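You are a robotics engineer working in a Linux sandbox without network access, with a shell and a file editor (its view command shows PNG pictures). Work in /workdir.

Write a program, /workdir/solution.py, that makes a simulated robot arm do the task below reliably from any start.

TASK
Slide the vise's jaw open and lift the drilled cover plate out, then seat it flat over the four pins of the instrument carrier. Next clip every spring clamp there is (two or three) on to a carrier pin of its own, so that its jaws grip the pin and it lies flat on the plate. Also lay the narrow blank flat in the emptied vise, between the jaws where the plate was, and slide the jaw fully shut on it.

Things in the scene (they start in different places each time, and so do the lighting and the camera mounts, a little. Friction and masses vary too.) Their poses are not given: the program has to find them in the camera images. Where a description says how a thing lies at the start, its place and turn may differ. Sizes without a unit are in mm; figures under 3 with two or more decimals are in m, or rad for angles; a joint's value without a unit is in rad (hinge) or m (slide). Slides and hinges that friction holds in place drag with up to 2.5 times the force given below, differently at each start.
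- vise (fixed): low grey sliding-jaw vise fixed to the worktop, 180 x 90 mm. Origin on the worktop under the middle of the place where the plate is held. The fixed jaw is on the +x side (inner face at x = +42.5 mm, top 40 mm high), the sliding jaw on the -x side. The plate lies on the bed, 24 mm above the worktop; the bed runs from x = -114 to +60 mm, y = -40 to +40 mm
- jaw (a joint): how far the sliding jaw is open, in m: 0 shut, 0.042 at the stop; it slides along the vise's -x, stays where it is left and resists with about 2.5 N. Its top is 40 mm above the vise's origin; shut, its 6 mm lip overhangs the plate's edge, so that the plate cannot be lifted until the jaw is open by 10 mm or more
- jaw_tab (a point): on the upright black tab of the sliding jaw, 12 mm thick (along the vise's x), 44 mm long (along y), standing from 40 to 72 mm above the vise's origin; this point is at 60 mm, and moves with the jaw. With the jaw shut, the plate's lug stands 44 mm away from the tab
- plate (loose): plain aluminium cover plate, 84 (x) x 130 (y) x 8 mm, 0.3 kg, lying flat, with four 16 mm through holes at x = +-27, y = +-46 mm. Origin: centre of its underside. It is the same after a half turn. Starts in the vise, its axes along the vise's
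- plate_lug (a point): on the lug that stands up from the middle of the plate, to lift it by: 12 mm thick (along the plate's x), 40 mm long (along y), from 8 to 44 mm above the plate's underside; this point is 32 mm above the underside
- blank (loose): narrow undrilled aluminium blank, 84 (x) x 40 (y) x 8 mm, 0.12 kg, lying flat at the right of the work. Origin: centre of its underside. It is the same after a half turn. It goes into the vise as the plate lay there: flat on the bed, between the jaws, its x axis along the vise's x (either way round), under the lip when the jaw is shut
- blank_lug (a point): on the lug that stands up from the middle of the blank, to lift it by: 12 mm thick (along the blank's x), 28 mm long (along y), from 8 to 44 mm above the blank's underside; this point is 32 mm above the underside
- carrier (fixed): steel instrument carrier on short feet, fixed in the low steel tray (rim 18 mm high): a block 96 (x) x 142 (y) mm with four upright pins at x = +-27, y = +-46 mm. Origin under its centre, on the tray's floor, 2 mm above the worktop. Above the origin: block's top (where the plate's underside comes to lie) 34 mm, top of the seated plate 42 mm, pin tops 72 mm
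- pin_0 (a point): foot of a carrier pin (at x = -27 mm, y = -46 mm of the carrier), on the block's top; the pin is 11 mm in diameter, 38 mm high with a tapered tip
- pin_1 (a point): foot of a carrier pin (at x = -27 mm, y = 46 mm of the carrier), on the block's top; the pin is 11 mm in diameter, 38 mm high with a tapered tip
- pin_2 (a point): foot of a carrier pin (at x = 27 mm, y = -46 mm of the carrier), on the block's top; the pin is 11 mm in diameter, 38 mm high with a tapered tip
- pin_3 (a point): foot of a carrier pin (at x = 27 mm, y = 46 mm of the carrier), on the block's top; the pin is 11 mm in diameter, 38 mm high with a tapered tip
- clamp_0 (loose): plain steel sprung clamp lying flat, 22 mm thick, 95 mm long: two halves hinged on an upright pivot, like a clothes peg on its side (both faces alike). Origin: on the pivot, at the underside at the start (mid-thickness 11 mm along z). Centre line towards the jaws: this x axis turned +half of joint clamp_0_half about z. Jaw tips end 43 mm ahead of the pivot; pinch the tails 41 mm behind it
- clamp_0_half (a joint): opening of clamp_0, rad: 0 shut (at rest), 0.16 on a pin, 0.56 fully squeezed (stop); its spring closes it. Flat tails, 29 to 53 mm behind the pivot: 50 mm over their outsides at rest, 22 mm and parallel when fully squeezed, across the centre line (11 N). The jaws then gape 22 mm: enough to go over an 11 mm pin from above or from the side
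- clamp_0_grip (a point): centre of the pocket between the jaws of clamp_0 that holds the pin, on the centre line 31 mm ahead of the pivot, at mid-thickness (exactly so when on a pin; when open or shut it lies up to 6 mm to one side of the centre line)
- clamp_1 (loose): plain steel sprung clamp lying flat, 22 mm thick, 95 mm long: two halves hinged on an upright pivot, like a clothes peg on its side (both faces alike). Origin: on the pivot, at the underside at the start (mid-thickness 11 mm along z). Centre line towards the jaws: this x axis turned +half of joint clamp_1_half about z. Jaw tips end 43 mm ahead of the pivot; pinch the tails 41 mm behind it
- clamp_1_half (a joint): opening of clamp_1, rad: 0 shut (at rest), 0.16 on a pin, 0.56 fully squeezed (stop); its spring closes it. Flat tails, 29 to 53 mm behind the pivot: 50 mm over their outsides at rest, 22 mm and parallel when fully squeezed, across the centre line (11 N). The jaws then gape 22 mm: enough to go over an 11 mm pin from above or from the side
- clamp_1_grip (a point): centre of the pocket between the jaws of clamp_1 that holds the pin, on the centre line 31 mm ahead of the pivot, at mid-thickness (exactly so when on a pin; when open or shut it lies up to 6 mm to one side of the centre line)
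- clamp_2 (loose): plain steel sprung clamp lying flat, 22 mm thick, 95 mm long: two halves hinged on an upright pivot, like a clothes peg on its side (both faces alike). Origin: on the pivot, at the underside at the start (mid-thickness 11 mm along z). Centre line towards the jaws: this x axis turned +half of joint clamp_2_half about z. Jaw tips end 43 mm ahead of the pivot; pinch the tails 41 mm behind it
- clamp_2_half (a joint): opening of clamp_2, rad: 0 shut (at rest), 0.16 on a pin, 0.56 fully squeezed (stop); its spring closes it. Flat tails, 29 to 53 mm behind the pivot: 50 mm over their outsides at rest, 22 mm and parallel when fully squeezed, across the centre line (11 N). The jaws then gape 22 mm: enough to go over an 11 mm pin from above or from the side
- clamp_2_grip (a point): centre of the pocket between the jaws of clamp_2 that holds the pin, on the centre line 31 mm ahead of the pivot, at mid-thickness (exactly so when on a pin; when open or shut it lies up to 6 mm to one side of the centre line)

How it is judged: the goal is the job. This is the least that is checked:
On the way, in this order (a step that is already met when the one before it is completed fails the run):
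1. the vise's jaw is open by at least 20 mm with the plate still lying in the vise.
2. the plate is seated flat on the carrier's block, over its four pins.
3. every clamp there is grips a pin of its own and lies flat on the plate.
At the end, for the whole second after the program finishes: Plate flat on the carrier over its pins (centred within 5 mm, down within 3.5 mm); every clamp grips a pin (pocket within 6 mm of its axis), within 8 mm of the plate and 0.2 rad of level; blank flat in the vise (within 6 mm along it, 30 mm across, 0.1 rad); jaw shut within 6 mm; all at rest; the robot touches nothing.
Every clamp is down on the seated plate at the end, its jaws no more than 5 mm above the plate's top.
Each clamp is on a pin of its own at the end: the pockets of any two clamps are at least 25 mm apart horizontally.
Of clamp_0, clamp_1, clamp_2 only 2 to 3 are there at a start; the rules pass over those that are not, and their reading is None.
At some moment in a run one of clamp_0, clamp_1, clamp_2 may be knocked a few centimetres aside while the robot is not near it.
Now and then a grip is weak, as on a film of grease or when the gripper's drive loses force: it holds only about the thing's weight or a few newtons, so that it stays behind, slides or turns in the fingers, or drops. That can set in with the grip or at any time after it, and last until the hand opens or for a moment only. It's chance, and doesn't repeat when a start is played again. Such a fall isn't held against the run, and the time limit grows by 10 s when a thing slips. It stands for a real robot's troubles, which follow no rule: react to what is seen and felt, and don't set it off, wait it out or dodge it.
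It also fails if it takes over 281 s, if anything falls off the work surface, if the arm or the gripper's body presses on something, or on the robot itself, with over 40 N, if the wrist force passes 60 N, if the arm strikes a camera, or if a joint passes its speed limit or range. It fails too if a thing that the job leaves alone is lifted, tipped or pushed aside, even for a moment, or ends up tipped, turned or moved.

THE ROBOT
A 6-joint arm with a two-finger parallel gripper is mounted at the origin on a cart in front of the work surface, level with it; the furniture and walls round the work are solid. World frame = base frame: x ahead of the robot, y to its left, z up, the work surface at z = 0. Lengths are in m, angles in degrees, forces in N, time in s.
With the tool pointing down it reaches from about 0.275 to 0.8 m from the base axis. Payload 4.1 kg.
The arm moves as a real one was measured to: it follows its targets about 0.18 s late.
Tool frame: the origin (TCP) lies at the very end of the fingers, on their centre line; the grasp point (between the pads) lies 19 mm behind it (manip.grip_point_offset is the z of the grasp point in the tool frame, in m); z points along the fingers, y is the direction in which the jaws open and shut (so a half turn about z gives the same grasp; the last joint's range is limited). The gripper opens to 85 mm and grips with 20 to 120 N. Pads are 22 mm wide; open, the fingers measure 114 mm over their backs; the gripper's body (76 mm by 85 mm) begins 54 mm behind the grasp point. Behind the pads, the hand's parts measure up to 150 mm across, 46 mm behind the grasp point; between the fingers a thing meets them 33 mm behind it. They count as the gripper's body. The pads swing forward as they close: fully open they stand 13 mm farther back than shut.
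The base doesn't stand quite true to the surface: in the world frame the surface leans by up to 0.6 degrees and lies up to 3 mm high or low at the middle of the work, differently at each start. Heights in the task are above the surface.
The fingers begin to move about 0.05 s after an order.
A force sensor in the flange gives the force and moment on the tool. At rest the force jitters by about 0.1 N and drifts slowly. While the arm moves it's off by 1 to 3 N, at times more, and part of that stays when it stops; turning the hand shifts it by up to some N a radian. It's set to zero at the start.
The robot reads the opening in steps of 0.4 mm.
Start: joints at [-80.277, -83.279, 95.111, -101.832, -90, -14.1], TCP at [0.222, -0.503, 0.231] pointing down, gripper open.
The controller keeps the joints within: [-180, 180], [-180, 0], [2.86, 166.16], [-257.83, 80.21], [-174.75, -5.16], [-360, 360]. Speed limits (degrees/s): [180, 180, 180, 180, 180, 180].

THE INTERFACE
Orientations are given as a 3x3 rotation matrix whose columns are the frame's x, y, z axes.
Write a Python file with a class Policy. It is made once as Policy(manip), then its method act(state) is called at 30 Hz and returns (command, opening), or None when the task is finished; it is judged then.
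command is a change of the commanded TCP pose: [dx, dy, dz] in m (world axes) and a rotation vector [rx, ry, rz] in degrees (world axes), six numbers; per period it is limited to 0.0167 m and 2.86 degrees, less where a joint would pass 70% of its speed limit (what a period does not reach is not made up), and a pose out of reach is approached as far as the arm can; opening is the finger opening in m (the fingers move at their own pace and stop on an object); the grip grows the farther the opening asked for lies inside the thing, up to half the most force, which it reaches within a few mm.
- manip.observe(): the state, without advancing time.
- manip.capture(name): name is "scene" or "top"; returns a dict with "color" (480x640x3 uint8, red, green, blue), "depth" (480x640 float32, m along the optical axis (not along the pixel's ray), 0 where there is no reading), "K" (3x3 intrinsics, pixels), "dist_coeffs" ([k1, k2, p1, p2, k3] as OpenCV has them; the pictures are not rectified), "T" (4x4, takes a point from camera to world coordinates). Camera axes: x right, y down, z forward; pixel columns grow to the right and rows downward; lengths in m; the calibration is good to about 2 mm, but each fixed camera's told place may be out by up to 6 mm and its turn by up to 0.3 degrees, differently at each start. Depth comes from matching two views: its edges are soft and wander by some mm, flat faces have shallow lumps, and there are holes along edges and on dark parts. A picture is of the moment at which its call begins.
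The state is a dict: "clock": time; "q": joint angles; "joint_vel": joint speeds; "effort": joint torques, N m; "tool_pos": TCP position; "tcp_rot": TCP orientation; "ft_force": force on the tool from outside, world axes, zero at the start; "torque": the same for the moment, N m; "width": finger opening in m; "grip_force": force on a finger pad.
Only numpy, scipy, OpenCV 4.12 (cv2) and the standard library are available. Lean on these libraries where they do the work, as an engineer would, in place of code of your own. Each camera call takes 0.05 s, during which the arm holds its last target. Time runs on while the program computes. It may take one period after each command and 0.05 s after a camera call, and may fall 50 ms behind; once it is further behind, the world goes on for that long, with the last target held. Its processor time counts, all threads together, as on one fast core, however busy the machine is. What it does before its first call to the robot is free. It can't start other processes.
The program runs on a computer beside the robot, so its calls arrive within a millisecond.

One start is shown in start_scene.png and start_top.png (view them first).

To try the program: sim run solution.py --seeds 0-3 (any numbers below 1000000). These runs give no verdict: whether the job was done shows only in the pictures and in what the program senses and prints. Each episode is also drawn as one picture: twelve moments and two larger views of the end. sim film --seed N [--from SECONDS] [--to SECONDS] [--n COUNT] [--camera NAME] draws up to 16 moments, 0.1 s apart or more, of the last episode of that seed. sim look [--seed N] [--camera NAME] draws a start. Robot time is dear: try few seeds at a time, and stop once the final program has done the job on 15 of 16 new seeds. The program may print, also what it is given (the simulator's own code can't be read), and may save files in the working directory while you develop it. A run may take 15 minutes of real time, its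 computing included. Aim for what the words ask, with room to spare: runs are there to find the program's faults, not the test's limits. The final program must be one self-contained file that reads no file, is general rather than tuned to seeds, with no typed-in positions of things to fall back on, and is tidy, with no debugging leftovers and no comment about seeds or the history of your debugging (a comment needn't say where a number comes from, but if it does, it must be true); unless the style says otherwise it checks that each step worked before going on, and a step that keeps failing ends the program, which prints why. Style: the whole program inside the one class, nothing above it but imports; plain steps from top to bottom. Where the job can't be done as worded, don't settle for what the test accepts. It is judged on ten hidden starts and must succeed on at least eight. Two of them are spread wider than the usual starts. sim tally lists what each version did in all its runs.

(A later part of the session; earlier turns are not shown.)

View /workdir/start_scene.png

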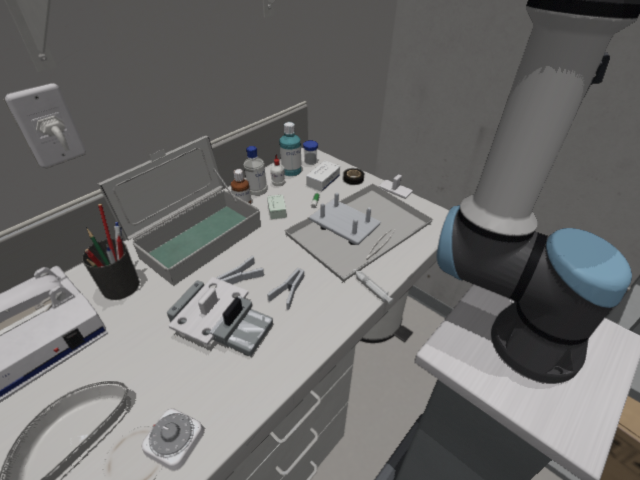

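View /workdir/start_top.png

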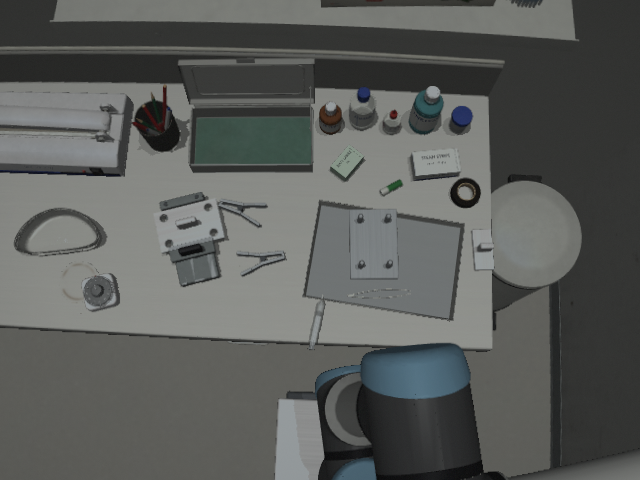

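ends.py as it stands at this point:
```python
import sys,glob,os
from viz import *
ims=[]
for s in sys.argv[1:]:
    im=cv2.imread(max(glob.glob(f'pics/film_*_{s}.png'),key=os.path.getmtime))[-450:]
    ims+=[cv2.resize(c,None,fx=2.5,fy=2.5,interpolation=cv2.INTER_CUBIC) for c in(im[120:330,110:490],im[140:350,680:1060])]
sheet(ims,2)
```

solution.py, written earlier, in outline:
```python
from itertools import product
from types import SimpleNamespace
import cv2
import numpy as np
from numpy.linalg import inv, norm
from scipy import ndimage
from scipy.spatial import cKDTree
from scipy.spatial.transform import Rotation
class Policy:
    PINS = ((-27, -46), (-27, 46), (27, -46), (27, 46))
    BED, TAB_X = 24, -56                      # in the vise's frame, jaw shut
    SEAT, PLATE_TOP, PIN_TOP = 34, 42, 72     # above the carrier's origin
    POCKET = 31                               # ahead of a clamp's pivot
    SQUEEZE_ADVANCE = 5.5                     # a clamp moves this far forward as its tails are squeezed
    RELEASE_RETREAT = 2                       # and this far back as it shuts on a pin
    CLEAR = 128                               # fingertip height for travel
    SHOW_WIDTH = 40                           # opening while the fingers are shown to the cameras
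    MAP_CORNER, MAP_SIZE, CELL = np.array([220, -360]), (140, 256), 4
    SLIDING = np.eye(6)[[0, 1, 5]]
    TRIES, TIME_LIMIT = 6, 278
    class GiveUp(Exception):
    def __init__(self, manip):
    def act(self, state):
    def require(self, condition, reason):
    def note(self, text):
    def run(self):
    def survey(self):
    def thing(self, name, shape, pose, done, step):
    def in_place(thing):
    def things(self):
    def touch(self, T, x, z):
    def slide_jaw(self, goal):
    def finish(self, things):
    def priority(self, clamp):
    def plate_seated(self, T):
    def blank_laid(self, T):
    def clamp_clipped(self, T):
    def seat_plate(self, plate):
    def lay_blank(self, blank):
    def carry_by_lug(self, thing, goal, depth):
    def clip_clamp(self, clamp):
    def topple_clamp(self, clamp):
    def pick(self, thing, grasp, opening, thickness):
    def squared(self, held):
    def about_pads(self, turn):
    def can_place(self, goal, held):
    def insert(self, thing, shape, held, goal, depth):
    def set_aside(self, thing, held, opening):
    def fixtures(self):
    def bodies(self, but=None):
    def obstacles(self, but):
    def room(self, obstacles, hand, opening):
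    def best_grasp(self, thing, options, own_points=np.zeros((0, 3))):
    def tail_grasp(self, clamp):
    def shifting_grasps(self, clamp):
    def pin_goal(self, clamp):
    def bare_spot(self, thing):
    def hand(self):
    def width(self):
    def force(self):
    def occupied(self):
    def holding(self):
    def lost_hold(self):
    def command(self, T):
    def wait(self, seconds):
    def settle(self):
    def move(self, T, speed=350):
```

Call bash:
```json
{"restart": true}
```

```bash
cd /workdir; md5sum solution.py; ls -l solution.py; grep -n "swing\|miss " solution.py; python3 -c "import solution; solution.Policy(None); print('ok')"; ls -lt pics | head -10; timeout 20 sim tally | tail -30; for f in $(ls -t /tmp/bash_jobs.*/*/stdout | head -4); do grep -l "^seed 400" $f && cat $f; done | head -60
```

```text
99923b23c0183fcba47957ca840ef1da  solution.py
-rw-r--r-- 1 agent agent 62315 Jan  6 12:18 solution.py
266:        # The pads swing forward as they close, so the hand draws back to match.
398:        for (x, y), swing in product(self.PINS, range(-90, 91, 15)):
400:            pin = self.carrier @ self.pose(x, y, self.PLATE_TOP, inward + swing)
407:            cost = -5 * room + 10 * abs(away + 0.15) + 0.02 * abs(swing) + 0.02 * norm((goal - clamp.pose)[:2, 3])
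459:            miss = norm(self.difference(self.target, self.hand()))
460:            if miss < 0.15:
462:        if miss > 0.8 and self.target[2, 3] > 90:
471:        last_joint = angle + 1.35 * abs(self.swing(start, T))
522:            return abs(turn) + 10 * max(0, abs(self.state["q"][5] - turn + self.swing(self.hand(), option)) - 110)
603:    def swing(A, B):
ok
total 57292
-rw-r--r-- 1 agent agent 925912 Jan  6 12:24 film_68_403.png
-rw-r--r-- 1 agent agent 928038 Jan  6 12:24 film_68_402.png
-rw-r--r-- 1 agent agent 941723 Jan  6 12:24 film_68_401.png
-rw-r--r-- 1 agent agent 917706 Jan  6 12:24 film_68_400.png
-rw-r--r-- 1 agent agent 892467 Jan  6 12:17 film_64_306.png
-rw-r--r-- 1 agent agent 920390 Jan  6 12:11 film_63_306.png
-rw-r--r-- 1 agent agent 284659 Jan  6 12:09 part_10_306.png
-rw-r--r-- 1 agent agent 929815 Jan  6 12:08 film_62_307.png
-rw-r--r-- 1 agent agent 887978 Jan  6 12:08 film_62_306.png
versions 1-11: 34 runs
version 12, side.py: 1 runs, on seeds 3; peak wrist force 24 N, highest fall 32 mm, largest shift of a thing to be left alone 0 mm
version 13, side.py: 1 runs, on seeds 3; peak wrist force 24 N, highest fall 32 mm, largest shift of a thing to be left alone 0 mm
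version 14, solution.py: 4 runs, on seeds 100-103; peak wrist force 38 N, highest fall 0 mm, largest shift of a thing to be left alone 0 mm
version 15, side.py: 1 runs, on seeds 3; peak wrist force 24 N, highest fall 33 mm, largest shift of a thing to be left alone 0 mm
version 16, side.py: 1 runs, on seeds 3; peak wrist force 24 N, highest fall 32 mm, largest shift of a thing to be left alone 0 mm
version 17, solution.py: 8 runs, on seeds 200-207; peak wrist force 31 N, highest fall 0 mm, largest shift of a thing to be left alone 0 mm
version 18, dev.py: 1 runs, on seeds 207; peak wrist force 30 N, highest fall 0 mm, largest shift of a thing to be left alone 0 mm
version 19, sv.py: 3 runs, on seeds 203-205; peak wrist force 27 N, highest fall 0 mm, largest shift of a thing to be left alone 0 mm
version 20, solution.py: 8 runs, on seeds 300-307; peak wrist force 32 N, highest fall 0 mm, largest shift of a thing to be left alone 0 mm
version 21, sv.py: 1 runs, on seeds 306; peak wrist force 25 N, highest fall 0 mm, largest shift of a thing to be left alone 0 mm
version 22, dev.py: 1 runs, on seeds 306; peak wrist force 30 N, highest fall 0 mm, largest shift of a thing to be left alone 0 mm
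version 23, solution.py as it stands: 8 runs, on seeds 400-407; peak wrist force 31 N, highest fall 0 mm, largest shift of a thing to be left alone 0 mm
/tmp/bash_jobs.1000/bfd727b5b841/stdout
99923b23c0183fcba47957ca840ef1da  solution.py
seed 400: ran (140.03 s, 11.7 s of it while the program computed)
  peaks (forces smoothed over 0.04 s; joint_speed as a share of its limit): {'wrist_N': 29.31, 'joint_speed': 0.53}
  printed:
    138.0 s: done: plate seated, 2 clamps clipped on, blank shut in the vise
seed 401: ran (143.17 s, 10.81 s of it while the program computed)
  peaks (forces smoothed over 0.04 s; joint_speed as a share of its limit): {'wrist_N': 26.45, 'joint_speed': 0.56}
  printed:
    140.7 s: done: plate seated, 2 clamps clipped on, blank shut in the vise
seed 402: ran (142.81 s, 12.94 s of it while the program computed)
  peaks (forces smoothed over 0.04 s; joint_speed as a share of its limit): {'wrist_N': 30.59, 'joint_speed': 0.55}
  printed:
    140.8 s: done: plate seated, 2 clamps clipped on, blank shut in the vise
seed 403: ran (144.12 s, 11.62 s of it while the program computed)
  peaks (forces smoothed over 0.04 s; joint_speed as a share of its limit): {'wrist_N': 29.18, 'joint_speed': 0.53}
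  printed:
    141.9 s: done: plate seated, 2 clamps clipped on, blank shut in the vise
4 run
```

```bash
cd /workdir; python3 ends.py 400 401 402 403; mv a.png b.png; timeout 560 sim run solution.py --seeds 404-407 > r404.log; cat r404.log; python3 ends.py 404 405 406 407
```

View /workdir/b.png

View /workdir/a.png

```text
seed 404: ran (169.63 s, 8.2 s of it while the program computed)
  peaks (forces smoothed over 0.04 s; joint_speed as a share of its limit): {'wrist_N': 29.33, 'joint_speed': 0.58}
  printed:
    168.2 s: done: plate seated, 3 clamps clipped on, blank shut in the vise
seed 405: ran (139.9 s, 11.07 s of it while the program computed)
  peaks (forces smoothed over 0.04 s; joint_speed as a share of its limit): {'wrist_N': 31.24, 'joint_speed': 0.53}
  printed:
    137.9 s: done: plate seated, 2 clamps clipped on, blank shut in the vise
seed 406: ran (176.63 s, 8.63 s of it while the program computed)
  peaks (forces smoothed over 0.04 s; joint_speed as a share of its limit): {'wrist_N': 27.72, 'joint_speed': 0.54}
  printed:
     44.0 s: the plate did not come along
     49.0 s: the plate is not in place yet, trying again
    175.2 s: done: plate seated, 3 clamps clipped on, blank shut in the vise
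seed 407: ran (160.88 s, 5.82 s of it while the program computed)
  peaks (forces smoothed over 0.04 s; joint_speed as a share of its limit): {'wrist_N': 25.63, 'joint_speed': 0.58}
  printed:
    159.4 s: done: plate seated, 3 clamps clipped on, blank shut in the vise
seed 404 drawn, picture: /workdir/pics/film_76_404.png
seed 405 drawn, picture: /workdir/pics/film_76_405.png
seed 406 drawn, picture: /workdir/pics/film_76_406.png
seed 407 drawn, picture: /workdir/pics/film_76_407.png
4 run
```

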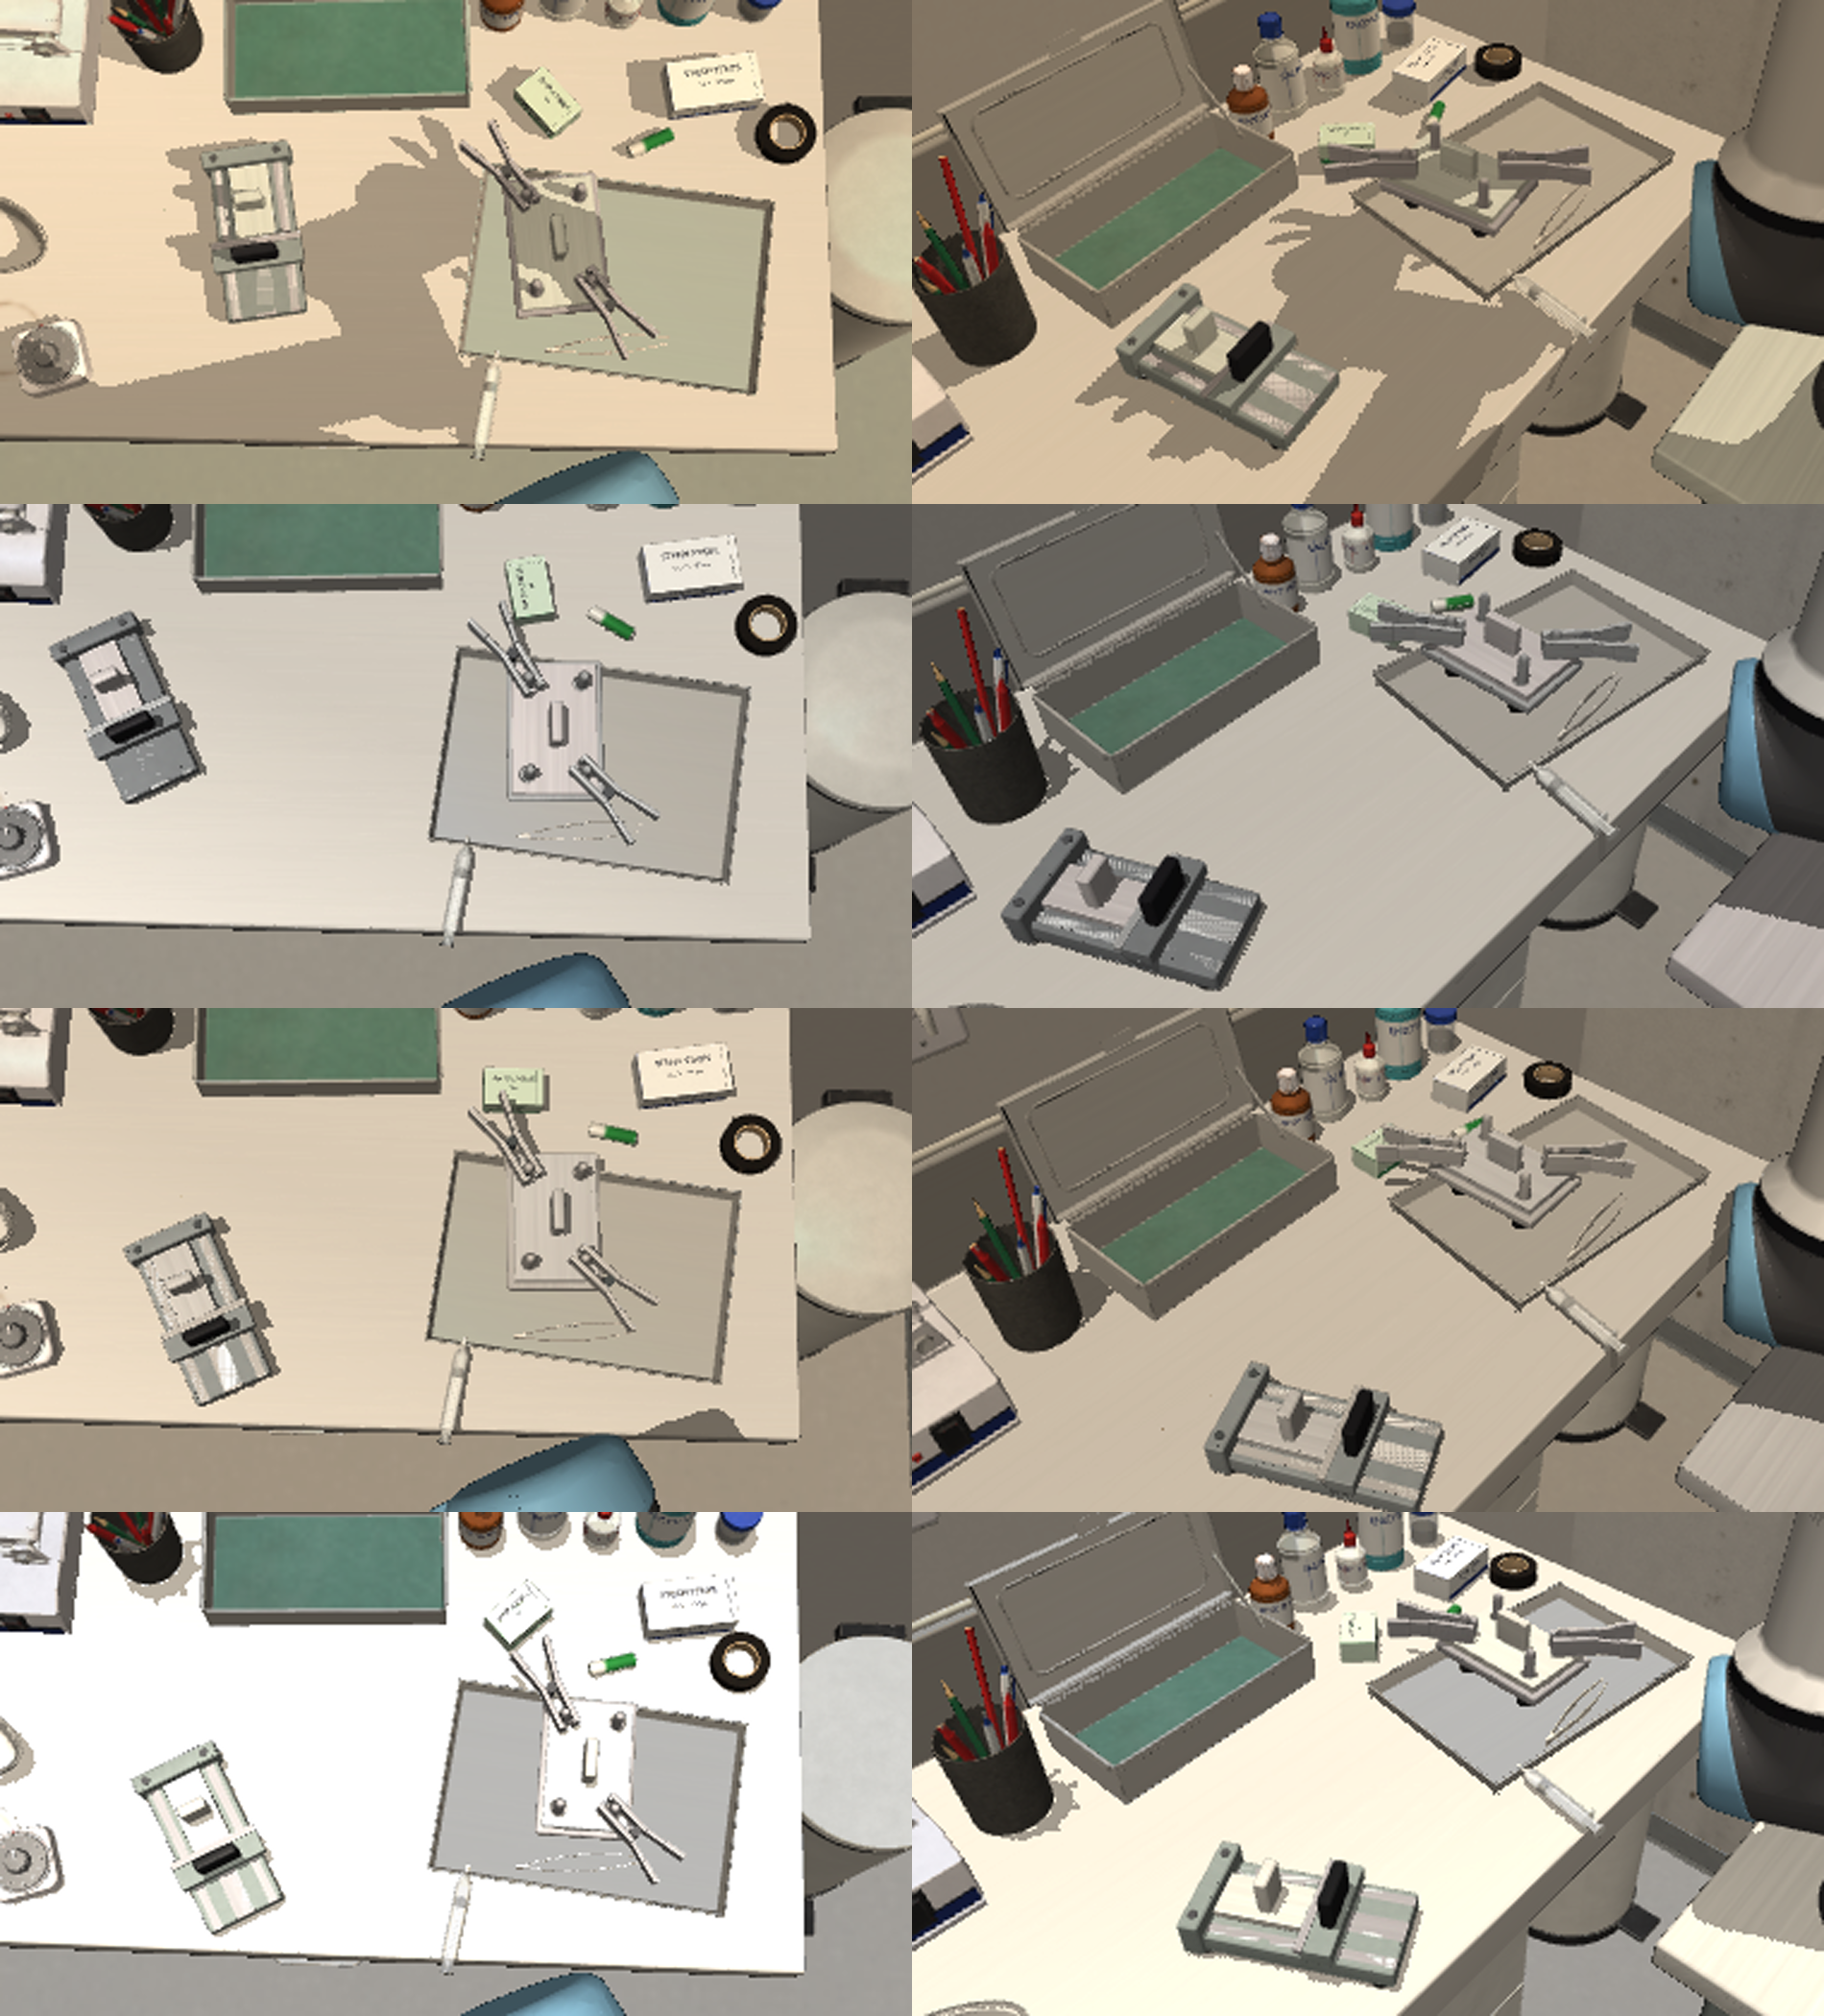

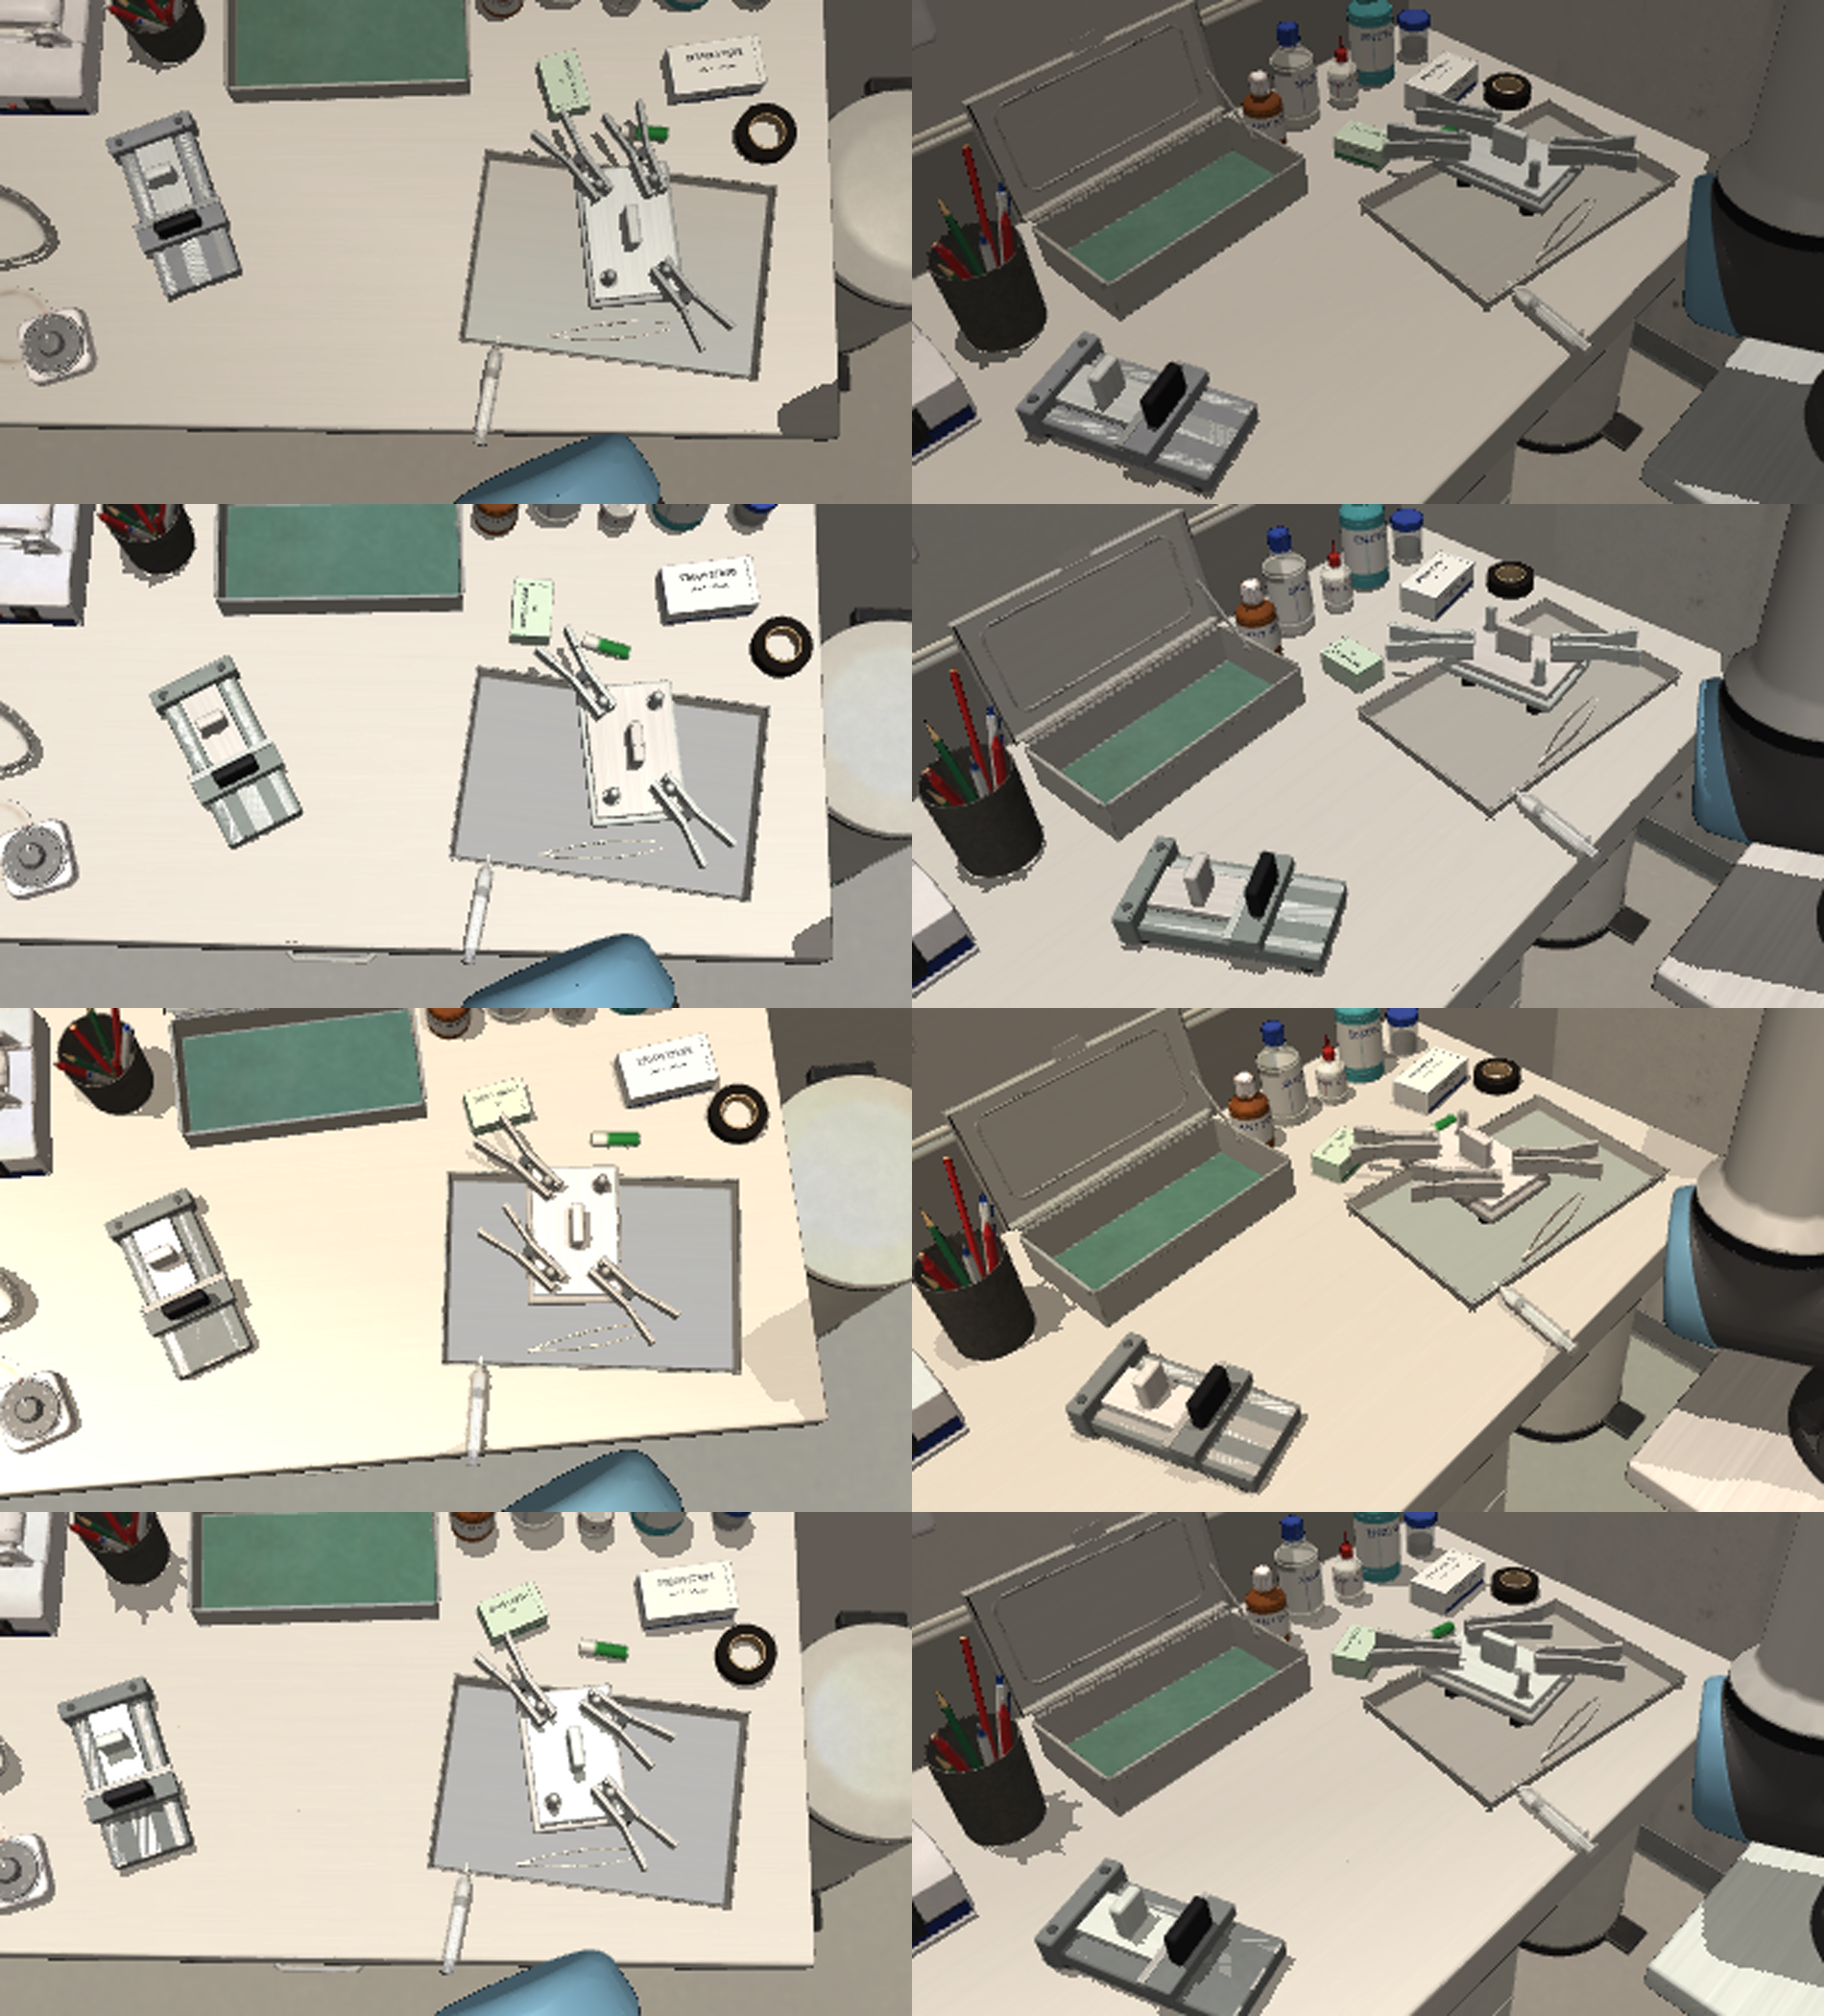

